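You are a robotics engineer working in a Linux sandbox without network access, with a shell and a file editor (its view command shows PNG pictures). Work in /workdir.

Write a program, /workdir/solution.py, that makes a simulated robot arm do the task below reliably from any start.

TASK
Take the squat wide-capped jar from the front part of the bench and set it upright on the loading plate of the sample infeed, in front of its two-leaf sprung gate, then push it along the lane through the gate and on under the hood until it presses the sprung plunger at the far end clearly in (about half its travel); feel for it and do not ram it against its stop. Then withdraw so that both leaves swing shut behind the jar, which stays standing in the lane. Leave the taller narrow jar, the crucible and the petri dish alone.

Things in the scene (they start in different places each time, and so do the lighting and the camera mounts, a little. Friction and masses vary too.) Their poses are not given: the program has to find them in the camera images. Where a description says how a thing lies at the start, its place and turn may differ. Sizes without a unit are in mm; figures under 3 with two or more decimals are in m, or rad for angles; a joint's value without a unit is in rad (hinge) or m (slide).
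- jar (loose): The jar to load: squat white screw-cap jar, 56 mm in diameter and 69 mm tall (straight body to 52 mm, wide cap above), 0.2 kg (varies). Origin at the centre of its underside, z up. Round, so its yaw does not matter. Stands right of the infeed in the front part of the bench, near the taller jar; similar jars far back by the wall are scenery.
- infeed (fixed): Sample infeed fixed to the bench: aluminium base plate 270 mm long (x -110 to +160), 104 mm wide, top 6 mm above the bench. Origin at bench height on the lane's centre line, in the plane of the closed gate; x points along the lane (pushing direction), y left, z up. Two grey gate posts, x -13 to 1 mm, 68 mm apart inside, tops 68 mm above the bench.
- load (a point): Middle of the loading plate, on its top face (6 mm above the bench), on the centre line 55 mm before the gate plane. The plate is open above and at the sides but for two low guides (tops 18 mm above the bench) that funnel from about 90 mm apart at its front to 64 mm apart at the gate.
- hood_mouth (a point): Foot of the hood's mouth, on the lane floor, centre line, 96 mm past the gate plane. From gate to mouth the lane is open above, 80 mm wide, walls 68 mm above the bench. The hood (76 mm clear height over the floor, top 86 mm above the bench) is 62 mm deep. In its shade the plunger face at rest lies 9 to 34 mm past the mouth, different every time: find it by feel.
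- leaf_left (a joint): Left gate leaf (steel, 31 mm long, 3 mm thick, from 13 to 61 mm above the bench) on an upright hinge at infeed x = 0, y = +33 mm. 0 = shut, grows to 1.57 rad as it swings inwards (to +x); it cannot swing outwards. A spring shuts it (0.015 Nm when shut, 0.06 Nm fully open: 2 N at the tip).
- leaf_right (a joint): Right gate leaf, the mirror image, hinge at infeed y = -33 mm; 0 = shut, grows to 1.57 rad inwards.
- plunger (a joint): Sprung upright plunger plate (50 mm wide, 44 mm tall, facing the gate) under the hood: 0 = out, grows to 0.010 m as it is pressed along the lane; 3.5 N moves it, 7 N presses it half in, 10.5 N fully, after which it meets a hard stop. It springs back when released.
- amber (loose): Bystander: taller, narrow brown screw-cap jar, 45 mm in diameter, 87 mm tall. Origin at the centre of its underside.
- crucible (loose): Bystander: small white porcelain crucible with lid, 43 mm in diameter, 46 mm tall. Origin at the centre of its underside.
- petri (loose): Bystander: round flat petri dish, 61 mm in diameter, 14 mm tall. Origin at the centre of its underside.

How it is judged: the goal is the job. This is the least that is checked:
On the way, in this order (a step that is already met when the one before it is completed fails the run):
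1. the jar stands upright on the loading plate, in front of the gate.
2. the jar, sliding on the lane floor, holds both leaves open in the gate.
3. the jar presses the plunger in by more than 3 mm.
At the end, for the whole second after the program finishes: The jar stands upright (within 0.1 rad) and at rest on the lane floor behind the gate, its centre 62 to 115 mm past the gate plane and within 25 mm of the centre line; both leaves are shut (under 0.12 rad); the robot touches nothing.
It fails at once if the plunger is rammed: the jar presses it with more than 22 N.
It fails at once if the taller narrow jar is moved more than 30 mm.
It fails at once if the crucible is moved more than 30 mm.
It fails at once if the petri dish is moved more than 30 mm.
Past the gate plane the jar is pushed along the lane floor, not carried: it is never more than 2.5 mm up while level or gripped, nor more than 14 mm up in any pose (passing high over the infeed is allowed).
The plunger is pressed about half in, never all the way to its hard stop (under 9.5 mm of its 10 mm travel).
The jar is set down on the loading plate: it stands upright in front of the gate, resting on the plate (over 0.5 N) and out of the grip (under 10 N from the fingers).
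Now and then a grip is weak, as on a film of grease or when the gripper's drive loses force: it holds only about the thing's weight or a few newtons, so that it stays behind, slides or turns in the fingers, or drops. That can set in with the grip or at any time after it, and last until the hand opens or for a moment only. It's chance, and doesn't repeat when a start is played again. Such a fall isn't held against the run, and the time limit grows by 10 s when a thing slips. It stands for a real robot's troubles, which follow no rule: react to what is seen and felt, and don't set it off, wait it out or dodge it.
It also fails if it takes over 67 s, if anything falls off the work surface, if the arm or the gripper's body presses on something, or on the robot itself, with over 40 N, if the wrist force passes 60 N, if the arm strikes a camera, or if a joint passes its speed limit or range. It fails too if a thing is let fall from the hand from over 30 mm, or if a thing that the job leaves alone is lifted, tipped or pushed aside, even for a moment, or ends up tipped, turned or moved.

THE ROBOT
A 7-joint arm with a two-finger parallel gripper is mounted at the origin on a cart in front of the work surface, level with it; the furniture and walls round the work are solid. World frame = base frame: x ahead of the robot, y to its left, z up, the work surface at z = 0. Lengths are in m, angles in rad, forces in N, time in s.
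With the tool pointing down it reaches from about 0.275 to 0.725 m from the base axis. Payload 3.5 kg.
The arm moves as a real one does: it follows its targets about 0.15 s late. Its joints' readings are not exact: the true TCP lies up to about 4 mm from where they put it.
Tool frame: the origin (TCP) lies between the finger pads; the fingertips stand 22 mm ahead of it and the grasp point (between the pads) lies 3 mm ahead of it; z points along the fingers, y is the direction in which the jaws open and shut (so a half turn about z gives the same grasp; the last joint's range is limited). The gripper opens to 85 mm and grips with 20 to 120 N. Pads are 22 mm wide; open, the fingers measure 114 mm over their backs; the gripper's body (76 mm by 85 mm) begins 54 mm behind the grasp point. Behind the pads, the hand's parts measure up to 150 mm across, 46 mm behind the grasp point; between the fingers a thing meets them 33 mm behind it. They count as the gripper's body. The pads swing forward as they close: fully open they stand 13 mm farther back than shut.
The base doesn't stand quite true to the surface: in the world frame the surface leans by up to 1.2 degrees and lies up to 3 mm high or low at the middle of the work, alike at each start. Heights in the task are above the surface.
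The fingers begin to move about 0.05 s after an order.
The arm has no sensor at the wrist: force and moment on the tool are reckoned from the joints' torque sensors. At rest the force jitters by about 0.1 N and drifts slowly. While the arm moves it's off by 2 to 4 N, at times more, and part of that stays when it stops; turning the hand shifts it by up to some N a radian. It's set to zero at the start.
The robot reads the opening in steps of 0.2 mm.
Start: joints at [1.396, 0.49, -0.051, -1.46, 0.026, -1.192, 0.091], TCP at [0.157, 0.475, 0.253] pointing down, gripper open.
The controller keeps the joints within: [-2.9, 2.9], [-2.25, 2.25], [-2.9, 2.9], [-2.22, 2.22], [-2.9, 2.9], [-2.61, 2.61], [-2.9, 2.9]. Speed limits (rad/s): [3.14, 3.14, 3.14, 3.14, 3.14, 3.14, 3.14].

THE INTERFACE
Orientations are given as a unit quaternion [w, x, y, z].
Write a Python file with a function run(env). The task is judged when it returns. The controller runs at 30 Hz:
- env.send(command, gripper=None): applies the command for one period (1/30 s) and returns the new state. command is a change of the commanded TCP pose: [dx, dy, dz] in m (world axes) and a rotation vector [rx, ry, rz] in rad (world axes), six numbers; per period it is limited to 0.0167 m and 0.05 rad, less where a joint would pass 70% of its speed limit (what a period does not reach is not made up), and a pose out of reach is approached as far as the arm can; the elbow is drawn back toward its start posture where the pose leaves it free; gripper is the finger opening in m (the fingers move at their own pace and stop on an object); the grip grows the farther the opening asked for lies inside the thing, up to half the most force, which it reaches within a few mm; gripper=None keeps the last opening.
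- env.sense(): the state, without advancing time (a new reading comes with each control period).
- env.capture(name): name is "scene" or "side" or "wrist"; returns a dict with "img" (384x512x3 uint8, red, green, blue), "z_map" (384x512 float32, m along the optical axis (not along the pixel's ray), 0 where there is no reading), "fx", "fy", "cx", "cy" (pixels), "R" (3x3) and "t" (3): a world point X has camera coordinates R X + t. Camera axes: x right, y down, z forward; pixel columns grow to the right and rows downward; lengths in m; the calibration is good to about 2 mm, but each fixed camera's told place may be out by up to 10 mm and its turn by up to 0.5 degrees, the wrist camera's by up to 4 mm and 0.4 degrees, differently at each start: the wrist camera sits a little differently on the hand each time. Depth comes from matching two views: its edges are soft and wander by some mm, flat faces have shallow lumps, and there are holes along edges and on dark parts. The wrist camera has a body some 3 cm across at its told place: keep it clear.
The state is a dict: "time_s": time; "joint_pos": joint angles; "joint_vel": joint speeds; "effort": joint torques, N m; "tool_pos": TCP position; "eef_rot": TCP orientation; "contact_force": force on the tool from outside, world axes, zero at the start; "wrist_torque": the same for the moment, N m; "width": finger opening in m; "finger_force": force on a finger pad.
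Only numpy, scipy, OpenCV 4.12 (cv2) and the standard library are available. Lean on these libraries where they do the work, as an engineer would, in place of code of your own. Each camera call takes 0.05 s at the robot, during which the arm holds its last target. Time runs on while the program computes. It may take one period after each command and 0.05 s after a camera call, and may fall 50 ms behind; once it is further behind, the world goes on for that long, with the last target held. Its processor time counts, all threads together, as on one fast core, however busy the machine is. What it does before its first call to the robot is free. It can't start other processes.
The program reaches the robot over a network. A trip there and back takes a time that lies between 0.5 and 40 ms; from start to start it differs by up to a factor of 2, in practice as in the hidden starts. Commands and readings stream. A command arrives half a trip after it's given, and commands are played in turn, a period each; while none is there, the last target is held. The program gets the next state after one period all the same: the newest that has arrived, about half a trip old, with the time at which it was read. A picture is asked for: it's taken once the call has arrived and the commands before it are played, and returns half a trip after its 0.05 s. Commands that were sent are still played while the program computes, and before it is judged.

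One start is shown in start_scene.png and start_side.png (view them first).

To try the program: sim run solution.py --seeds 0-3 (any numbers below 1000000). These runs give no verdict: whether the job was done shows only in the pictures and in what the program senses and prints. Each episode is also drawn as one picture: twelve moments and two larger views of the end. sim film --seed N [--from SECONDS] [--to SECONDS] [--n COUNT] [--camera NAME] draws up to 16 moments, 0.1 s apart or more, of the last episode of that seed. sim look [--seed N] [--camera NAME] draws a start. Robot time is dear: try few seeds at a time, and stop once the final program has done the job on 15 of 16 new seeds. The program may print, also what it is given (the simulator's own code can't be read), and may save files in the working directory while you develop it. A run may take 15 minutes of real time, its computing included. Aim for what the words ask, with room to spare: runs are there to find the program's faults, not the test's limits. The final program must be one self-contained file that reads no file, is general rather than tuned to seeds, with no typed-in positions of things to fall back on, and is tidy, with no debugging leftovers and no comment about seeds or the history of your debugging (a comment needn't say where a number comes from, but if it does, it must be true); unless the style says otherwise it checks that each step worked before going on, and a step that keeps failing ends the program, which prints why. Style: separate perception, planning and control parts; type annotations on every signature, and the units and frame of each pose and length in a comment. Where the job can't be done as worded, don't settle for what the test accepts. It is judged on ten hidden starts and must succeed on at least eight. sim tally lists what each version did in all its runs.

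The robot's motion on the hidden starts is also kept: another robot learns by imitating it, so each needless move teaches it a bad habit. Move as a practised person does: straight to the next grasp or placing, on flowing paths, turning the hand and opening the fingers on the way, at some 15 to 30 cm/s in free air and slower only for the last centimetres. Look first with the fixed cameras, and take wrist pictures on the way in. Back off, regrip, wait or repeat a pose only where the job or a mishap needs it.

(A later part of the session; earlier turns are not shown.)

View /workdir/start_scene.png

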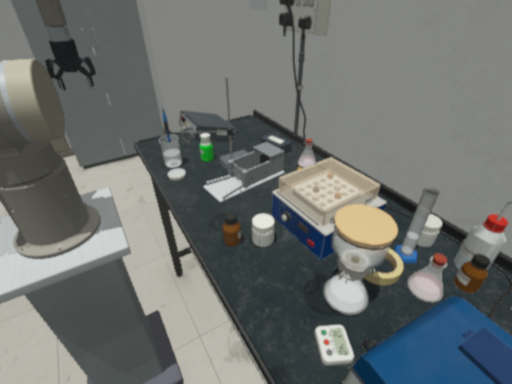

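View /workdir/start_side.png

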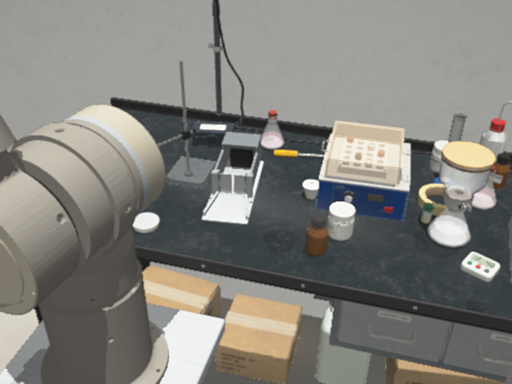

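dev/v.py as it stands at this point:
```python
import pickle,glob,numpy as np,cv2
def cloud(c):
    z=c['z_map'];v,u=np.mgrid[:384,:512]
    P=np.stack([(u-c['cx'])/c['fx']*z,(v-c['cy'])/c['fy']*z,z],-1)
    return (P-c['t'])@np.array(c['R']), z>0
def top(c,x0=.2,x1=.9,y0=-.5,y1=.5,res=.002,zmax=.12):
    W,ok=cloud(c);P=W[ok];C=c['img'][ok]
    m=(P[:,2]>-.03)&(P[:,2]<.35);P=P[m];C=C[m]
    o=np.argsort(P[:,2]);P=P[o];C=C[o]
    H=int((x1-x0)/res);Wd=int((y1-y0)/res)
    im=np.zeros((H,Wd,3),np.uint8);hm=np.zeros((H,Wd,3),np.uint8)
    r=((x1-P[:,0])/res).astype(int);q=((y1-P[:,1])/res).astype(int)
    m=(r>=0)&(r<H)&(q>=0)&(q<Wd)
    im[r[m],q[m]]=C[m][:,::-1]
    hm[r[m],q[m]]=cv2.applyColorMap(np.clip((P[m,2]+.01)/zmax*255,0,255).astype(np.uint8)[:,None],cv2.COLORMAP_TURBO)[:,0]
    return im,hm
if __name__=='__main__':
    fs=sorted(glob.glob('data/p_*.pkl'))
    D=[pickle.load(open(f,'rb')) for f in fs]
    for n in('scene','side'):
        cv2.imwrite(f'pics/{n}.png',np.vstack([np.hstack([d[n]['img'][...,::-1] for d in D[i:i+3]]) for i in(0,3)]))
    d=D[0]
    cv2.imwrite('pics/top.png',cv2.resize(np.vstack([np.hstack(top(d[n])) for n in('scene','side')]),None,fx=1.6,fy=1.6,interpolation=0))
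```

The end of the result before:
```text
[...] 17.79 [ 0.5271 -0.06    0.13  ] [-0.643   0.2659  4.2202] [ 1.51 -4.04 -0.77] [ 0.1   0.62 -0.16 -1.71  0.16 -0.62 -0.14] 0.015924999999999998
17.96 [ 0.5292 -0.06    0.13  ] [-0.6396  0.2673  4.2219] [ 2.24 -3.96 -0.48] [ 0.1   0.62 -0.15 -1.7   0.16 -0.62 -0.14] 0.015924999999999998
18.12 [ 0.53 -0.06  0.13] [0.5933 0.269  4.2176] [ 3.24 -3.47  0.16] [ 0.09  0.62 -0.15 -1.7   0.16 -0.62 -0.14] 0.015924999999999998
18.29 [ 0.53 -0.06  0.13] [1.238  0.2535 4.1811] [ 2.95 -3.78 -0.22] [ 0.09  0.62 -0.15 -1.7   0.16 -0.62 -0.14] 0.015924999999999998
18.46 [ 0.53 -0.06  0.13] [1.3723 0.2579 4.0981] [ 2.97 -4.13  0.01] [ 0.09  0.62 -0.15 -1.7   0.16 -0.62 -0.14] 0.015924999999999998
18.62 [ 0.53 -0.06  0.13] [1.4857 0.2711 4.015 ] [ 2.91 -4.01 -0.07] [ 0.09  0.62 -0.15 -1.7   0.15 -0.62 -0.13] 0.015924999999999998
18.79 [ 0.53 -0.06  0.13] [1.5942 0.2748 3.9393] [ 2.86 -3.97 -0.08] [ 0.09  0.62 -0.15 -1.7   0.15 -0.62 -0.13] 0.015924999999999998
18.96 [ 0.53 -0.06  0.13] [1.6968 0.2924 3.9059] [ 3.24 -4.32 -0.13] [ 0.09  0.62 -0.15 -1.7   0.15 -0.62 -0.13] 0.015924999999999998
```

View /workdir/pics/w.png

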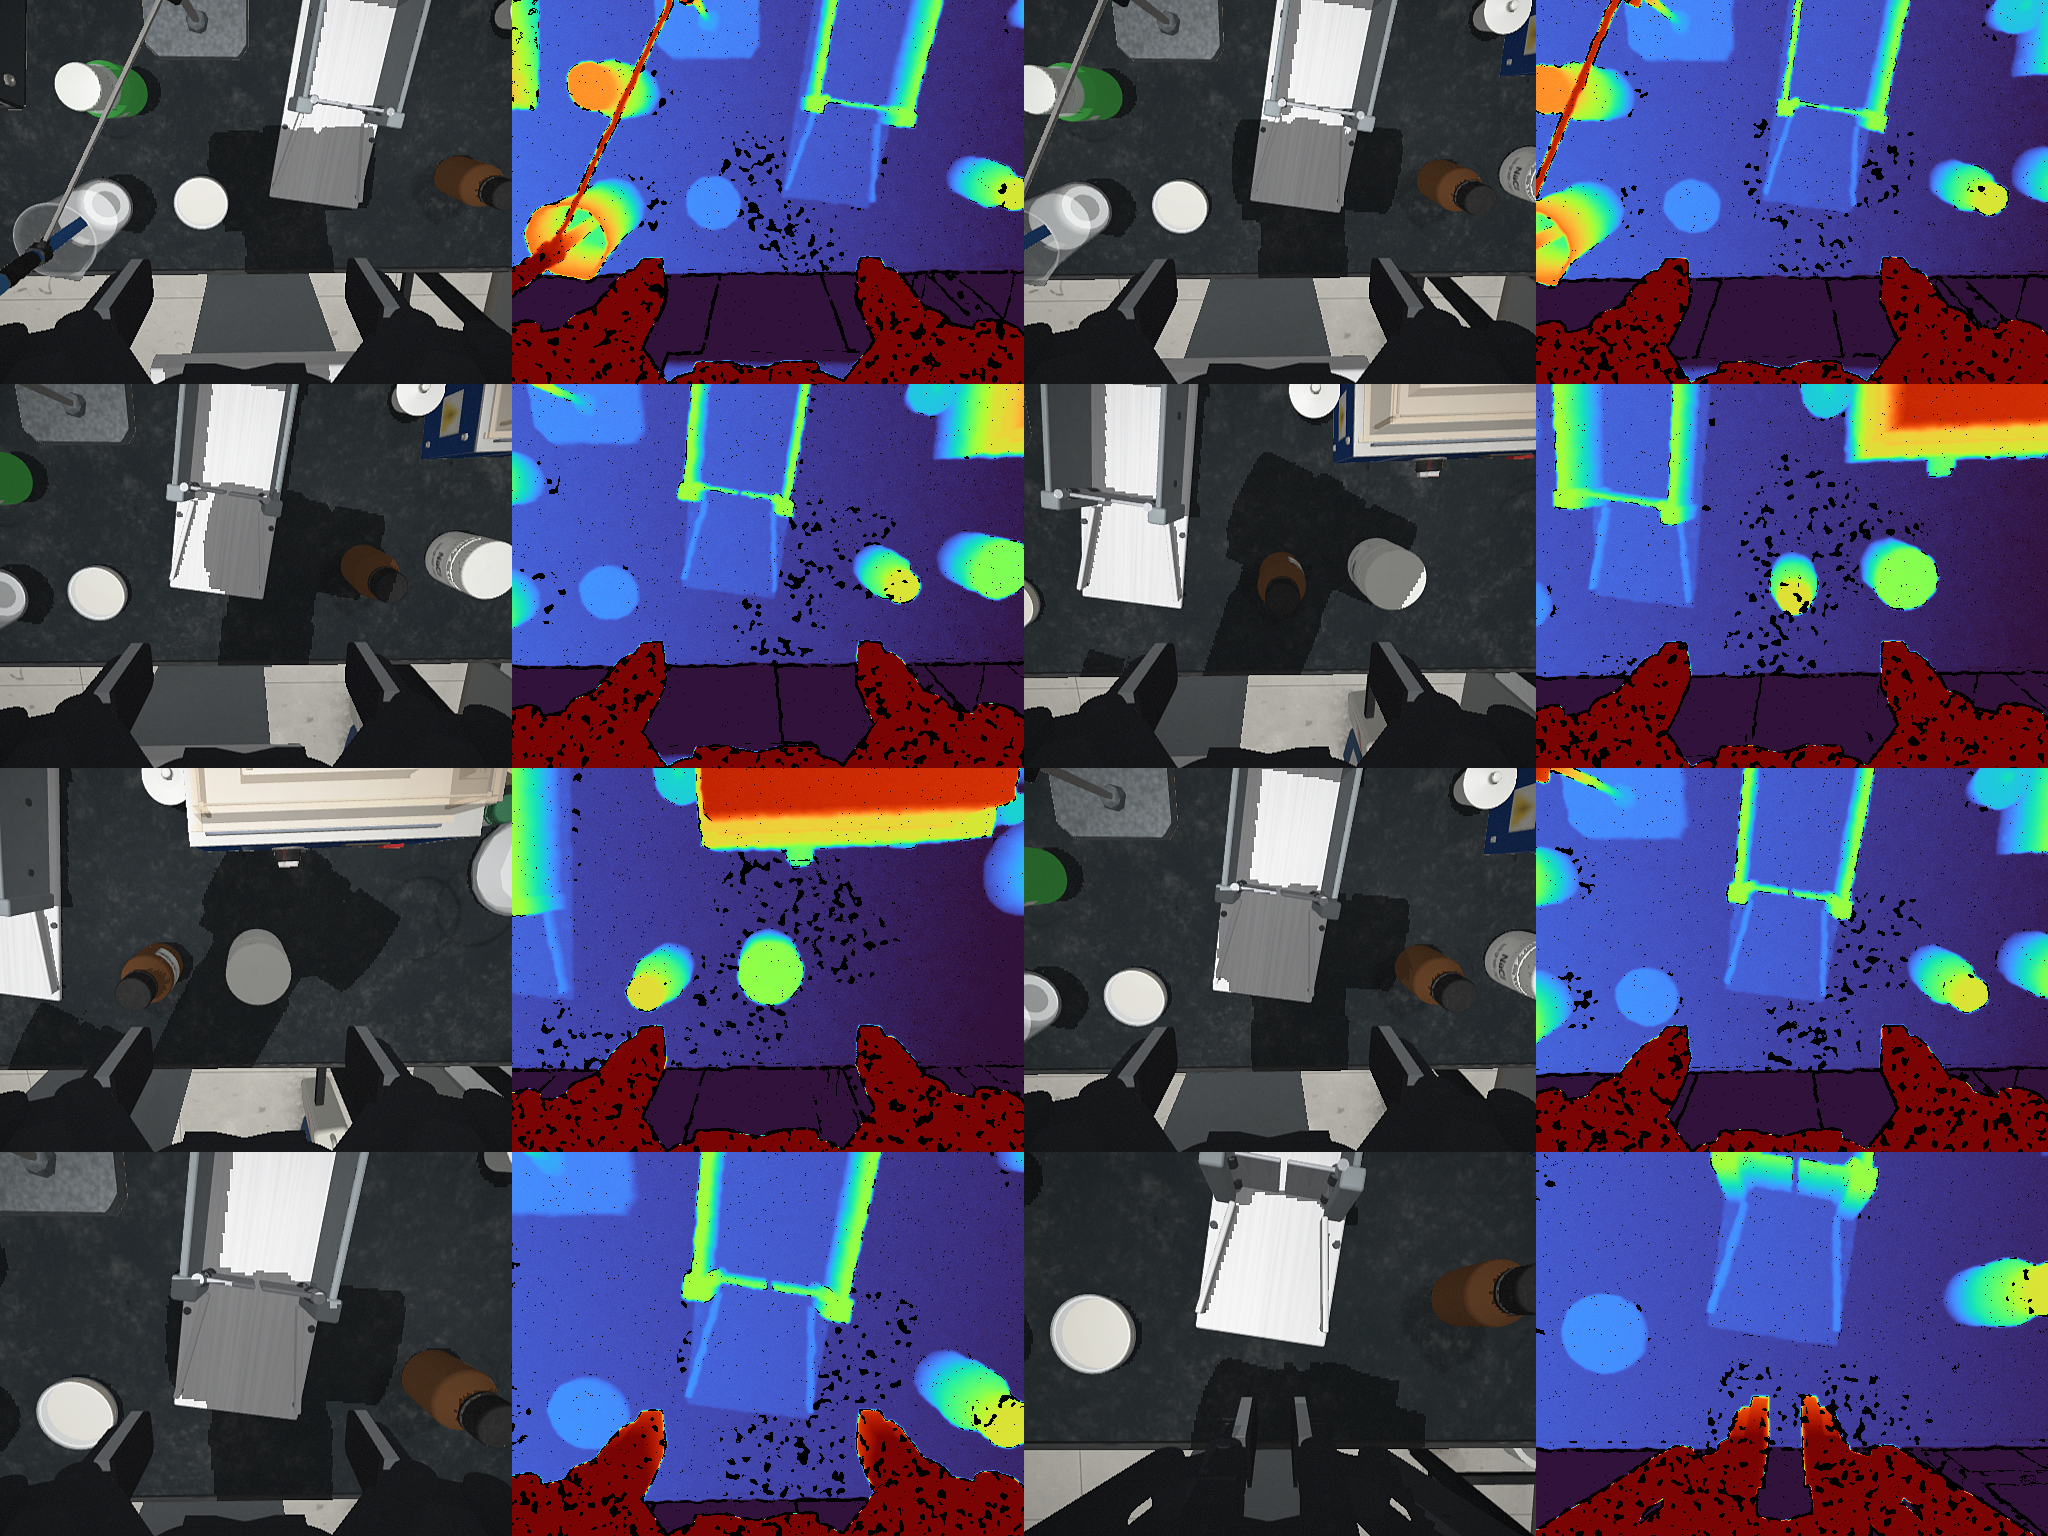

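```bash
cd /workdir; cat > dev/v3.py <<'E'
import pickle,glob,numpy as np,cv2
from v import *
from scipy.spatial.transform import Rotation as Rot
np.set_printoptions(precision=2,suppress=True,linewidth=200)
log,caps=pickle.load(open(sorted(glob.glob('data/q_*'))[-1],'rb'))
def rot(s): q=s['eef_rot']; return Rot.from_quat([q[1],q[2],q[3],q[0]])
ims=[]
for tag,n,c,a,b in caps:
    if tag in('inflow','closed') and n=='wrist':
        W,ok=cloud(c); P=rot(b).inv().apply(W[ok]-b['tool_pos'])*1000; C=c['img'][ok]
        print('cam',rot(b).inv().apply(-np.array(c['R']).T@c['t']-b['tool_pos'])*1000, (np.array(c['R'])@rot(b).as_matrix()))
        m=(P[:,2]<35);P=P[m];C=C[m]
        im=np.full((520,1200,3),255,np.uint8)
        for k in range(-100,31,10): cv2.line(im,(0,int((k+100)*4)),(1200,int((k+100)*4)),(220,220,220) if k else (0,0,255))
        for k in range(-100,101,10): cv2.line(im,(int((k+100)*4),0),(int((k+100)*4),520),(220,220,220) if k else (0,0,255))
        for k in range(-40,51,10): cv2.line(im,(int((k+240)*4),0),(int((k+240)*4),520),(220,220,220) if k else (0,0,255))
        r=np.clip(((P[:,2]+100)*4).astype(int),0,519)
        col=cv2.applyColorMap(np.clip((P[:,0]+10)*5,0,255).astype(np.uint8)[:,None],cv2.COLORMAP_TURBO)[:,0]
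        im[r,np.clip(((P[:,1]+100)*4).astype(int),0,799)]=col
        im[r,np.clip(((P[:,0]+240)*4).astype(int),0,1199)]=col
        ims.append(im)
    if tag=='mv25':
        W,ok=cloud(c)
        for (u,v) in((150,20),(120,90),(90,160),(60,220),(40,252),(10,280),(78,85)): 
            w=W[v-4:v+5,u-8:u+9][ok[v-4:v+5,u-8:u+9]]; print(w[np.argmax(w[:,2])]*1000)
    if tag=='jar':
        W,ok=cloud(c); print('shaker',W[20,300]*1000,W[40,300]*1000,W[60,300]*1000, W[75,300]*1000,W[90,288]*1000)
cv2.imwrite('pics/g.png',np.vstack(ims))
F=np.array([s['contact_force'] for s,_,_ in log]);t=np.array([s['time_s'] for s,_,_ in log])
m=(t>14.6)&(t<18);f=F[m,0];print(f,f.std(),[np.corrcoef(f[:-k],f[k:])[0,1].round(2) for k in range(1,6)])
print(F[t>18,0])
for s,p,q in log[::40]: print((rot(s)*Rot.from_quat(q).inv()).as_rotvec()*1000)
E
python3 dev/v3.py
```

View /workdir/pics/g.png

View /workdir/pics/film_7_0.png

```text
[547.84  84.33 135.14]
[505.91 111.18 135.96]
[459.29 140.26 137.02]
[412.65 168.22 138.  ]
[388.06 182.09 148.94]
[386.36 180.07 181.62]
[510.6  156.09 108.08]
shaker [ 553.2  -328.15  132.72] [ 543.95 -328.81  130.22] [ 538.26 -334.25   89.1 ] [ 529.91 -336.61   73.01] [ 519.93 -329.35   60.43]
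cam [  72.63    5.62 -120.15] [[-0.    1.    0.  ]
 [-0.96 -0.   -0.29]
 [-0.29 -0.    0.96]]
cam [  72.78    5.61 -120.24] [[-0.    1.    0.  ]
 [-0.96 -0.   -0.29]
 [-0.29 -0.    0.96]]
[2.31 2.57 2.58 2.27 2.5  2.73 2.7  2.65 3.05 3.04 2.89 2.7  2.77 2.55 2.43 2.01 1.89 2.24 2.19 2.22 2.62 2.44 2.44 2.3  2.51 2.09 1.78 1.99 2.16 2.57 3.07 3.5  3.65 3.94 3.89 3.47 3.01 2.67 2.67
 2.75 2.85 2.6  2.92 2.85 2.75 2.49 2.53 3.08 2.78 2.44 2.4  1.89 1.75 1.81 1.96 2.52 2.77 2.88 3.06 2.9  2.55 2.53 2.27 2.44 2.4  2.61 2.89 2.84 3.27 3.38 2.87 3.28 2.99 3.26 3.16 3.02 2.93 3.05
 2.87 2.83 3.12 2.92 2.87 3.25 2.93 2.53 2.58 2.33 2.15 2.   1.85 1.63 1.66 1.73 1.44 1.51 1.46 1.58 2.05 2.11 2.24 2.39] 0.517116289020852 [np.float64(0.88), np.float64(0.73), np.float64(0.57), np.float64(0.37), np.float64(0.22)]
[2.95 2.96 2.92 3.24 3.32 3.02 2.91 2.8  2.95 2.92 2.86 2.88 2.85 2.97 3.02 2.99 2.91 3.02 2.91 2.96 2.86 2.75 2.78 2.86 2.81 2.88 3.05 3.08 3.24 3.13 3.22]
[ 0.03 -0.02  0.64]
[  4.36  -6.97 116.66]
[ 0.1  -7.88 -0.17]
[ 0.5  -8.37 -1.78]
[-0.3  -7.42  0.24]
[-1.72 -9.68  2.44]
[ -2.23 -11.79  -0.57]
[-0.26 -6.44 -1.2 ]
[-0.31 -7.94 -1.49]
[-0.38 -7.9  -1.55]
[-0.42 -7.76 -1.52]
[-0.41 -8.18 -1.49]
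[-0.4  -8.17 -1.48]
[-0.42 -8.13 -1.5 ]
```

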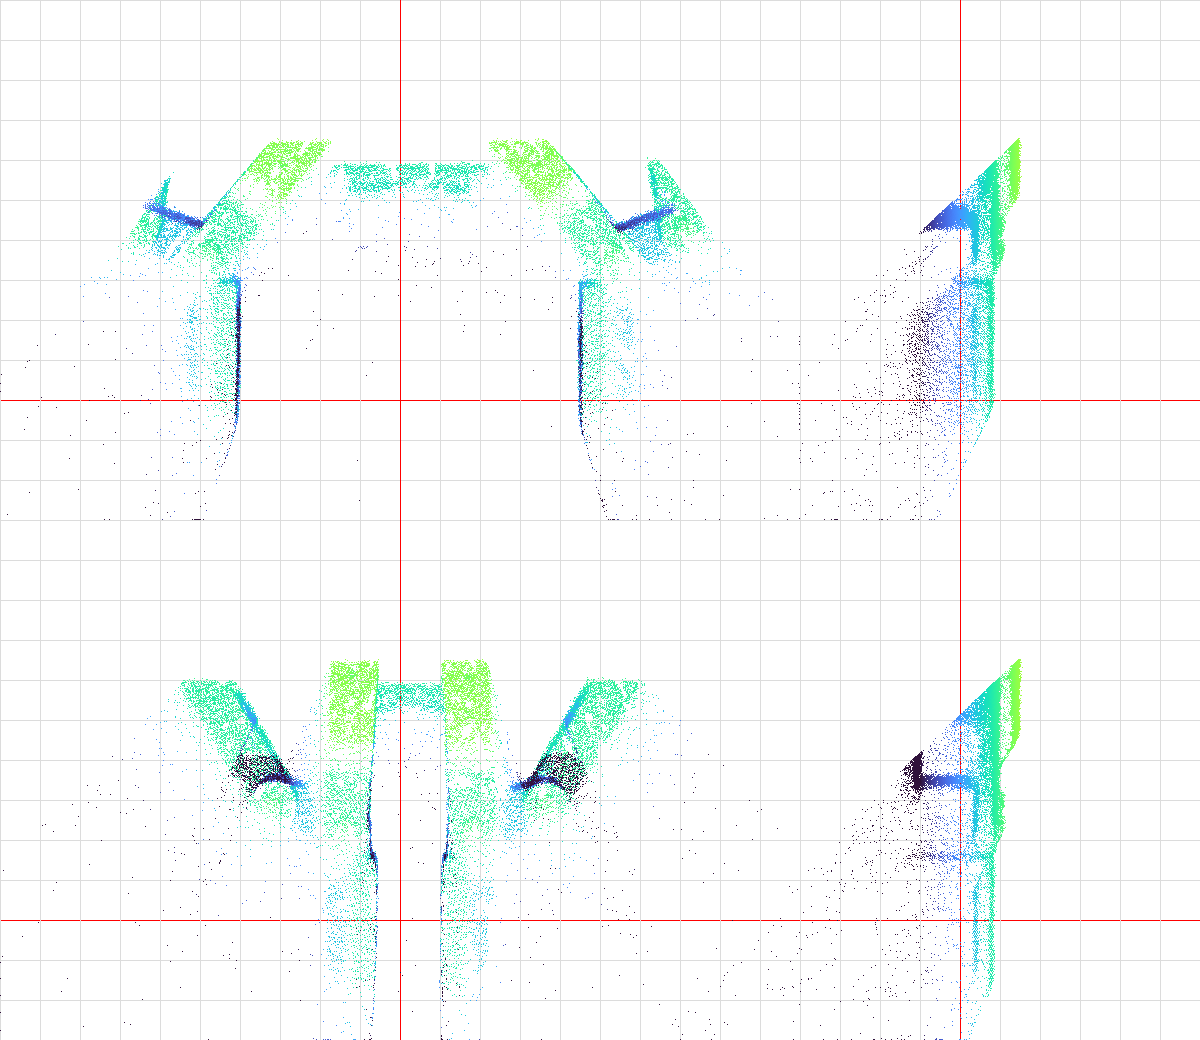

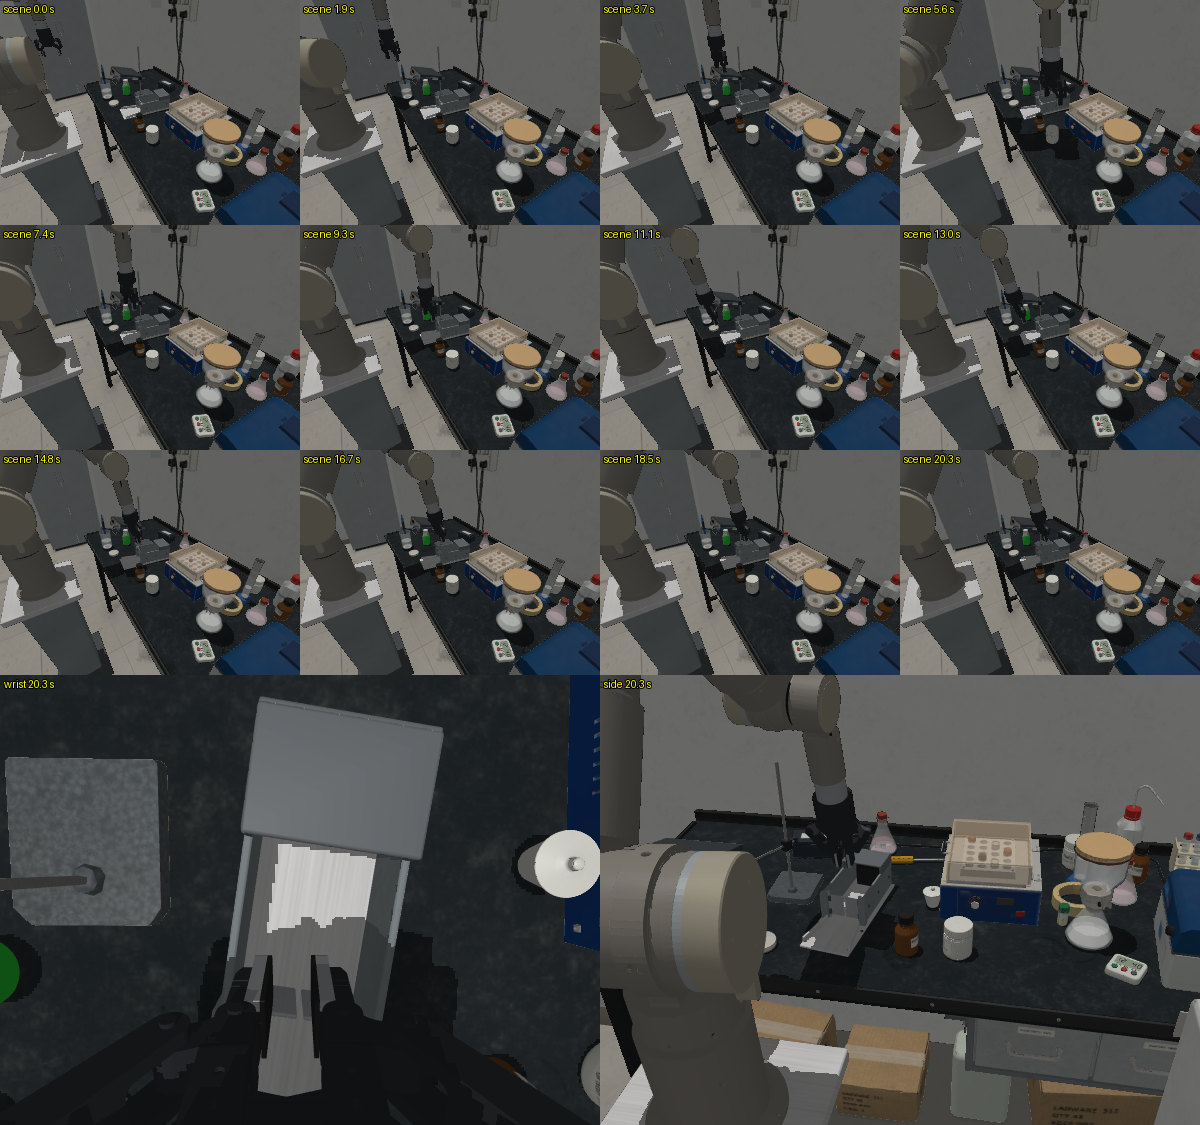

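```bash
cd /workdir; cat > dev/v4.py <<'E'
import pickle,glob,numpy as np,cv2
from v import *
from scipy.spatial.transform import Rotation as Rot
from scipy.optimize import least_squares
np.set_printoptions(precision=4,suppress=True,linewidth=200)
log,caps=pickle.load(open(sorted(glob.glob('data/q_*'))[-1],'rb'))
def rot(s): q=s['eef_rot']; return Rot.from_quat([q[1],q[2],q[3],q[0]])
Q=np.array([s['joint_pos'] for s,_,_ in log])[::5];P=np.array([s['tool_pos'] for s,_,_ in log])[::5]
def fk(q,d,sg):
    R=Rot.identity(len(q));p=np.zeros((len(q),3))
    for i,ax in enumerate('zyzyzyz'):
        R=R*Rot.from_euler(ax,q[:,i]*sg[i])
        if i%2==0: p=p+R.apply([d[4+i//2] if i<6 else 0,0,d[i//2]])
    return p
for sg in([1,1,1,-1,1,-1,1],[1,1,1,-1,1,1,1]):
    r=least_squares(lambda d:(fk(Q,d,sg)-P).ravel(),[.3,.4,.4,.3,0,0,0]);print(sg,r.x,np.abs(r.fun).max())
ims=[]
for tag,n,c,a,b in caps:
    if tag in('inflow','mv32','mv55','jar') and n=='wrist':
        W,ok=cloud(c);W=W[ok];m=(np.abs(W[:,2])<.02)&(W[:,0]>.3)
        for tol in(.02,.005,.003,.002):
            A=np.c_[W[m,:2],np.ones(m.sum())];k=np.linalg.lstsq(A,W[m,2],rcond=None)[0];h=W[:,2]-np.c_[W[:,:2],np.ones(len(W))]@k;m=(np.abs(h)<tol)&(W[:,0]>.3)
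        print(tag,k,h[m].std(),'edge',np.percentile(W[np.abs(h)<.003,0],.1))
        o=np.argsort(h);W=W[o];h=h[o];m=(h<.1)&(h>-.01);W=W[m];h=h[m]
        im=np.zeros((700,900,3),np.uint8)
        yc=-.05 if tag in('inflow','mv32') else -.2
        s=3000 if tag in('inflow','mv32') else 2200
        r=((.59-W[:,0])*s).astype(int);q=((yc-W[:,1])*s+450).astype(int);m=(r>=0)&(r<699)&(q>=0)&(q<899)
        col=cv2.applyColorMap(np.clip(h/.09*255,0,255).astype(np.uint8)[:,None],cv2.COLORMAP_TURBO)[:,0]
        for a_ in(0,1):
            for b_ in(0,1): im[r[m]+a_,q[m]+b_]=col[m]
        ims.append(im)
cv2.imwrite('pics/g.png',np.vstack([np.hstack(ims[:2]),np.hstack(ims[2:])]))
E
python3 dev/v4.py
```

View /workdir/pics/g.png

```text
[1, 1, 1, -1, 1, -1, 1] [ 0.3624  0.4851  0.3836  0.3395 -0.2258  0.1174 -0.026 ] 0.05030895083441879
[1, 1, 1, -1, 1, 1, 1] [-0.2616  0.5866  0.408  -0.0973 -0.2388  0.0274 -0.2639] 0.050766392584749756
mv32 [-0.0009  0.0297  0.0025] 0.0007642014066070298 edge 0.14448798559837386
mv55 [0.0024 0.0287 0.0032] 0.0007799237716277212 edge 0.2925225305580182
jar [-0.0004  0.0262  0.0046] 0.0007239523478433804 edge 0.2928899244721669
inflow [0.0014 0.0292 0.0024] 0.0007106922500596896 edge 0.29207395109201045
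```

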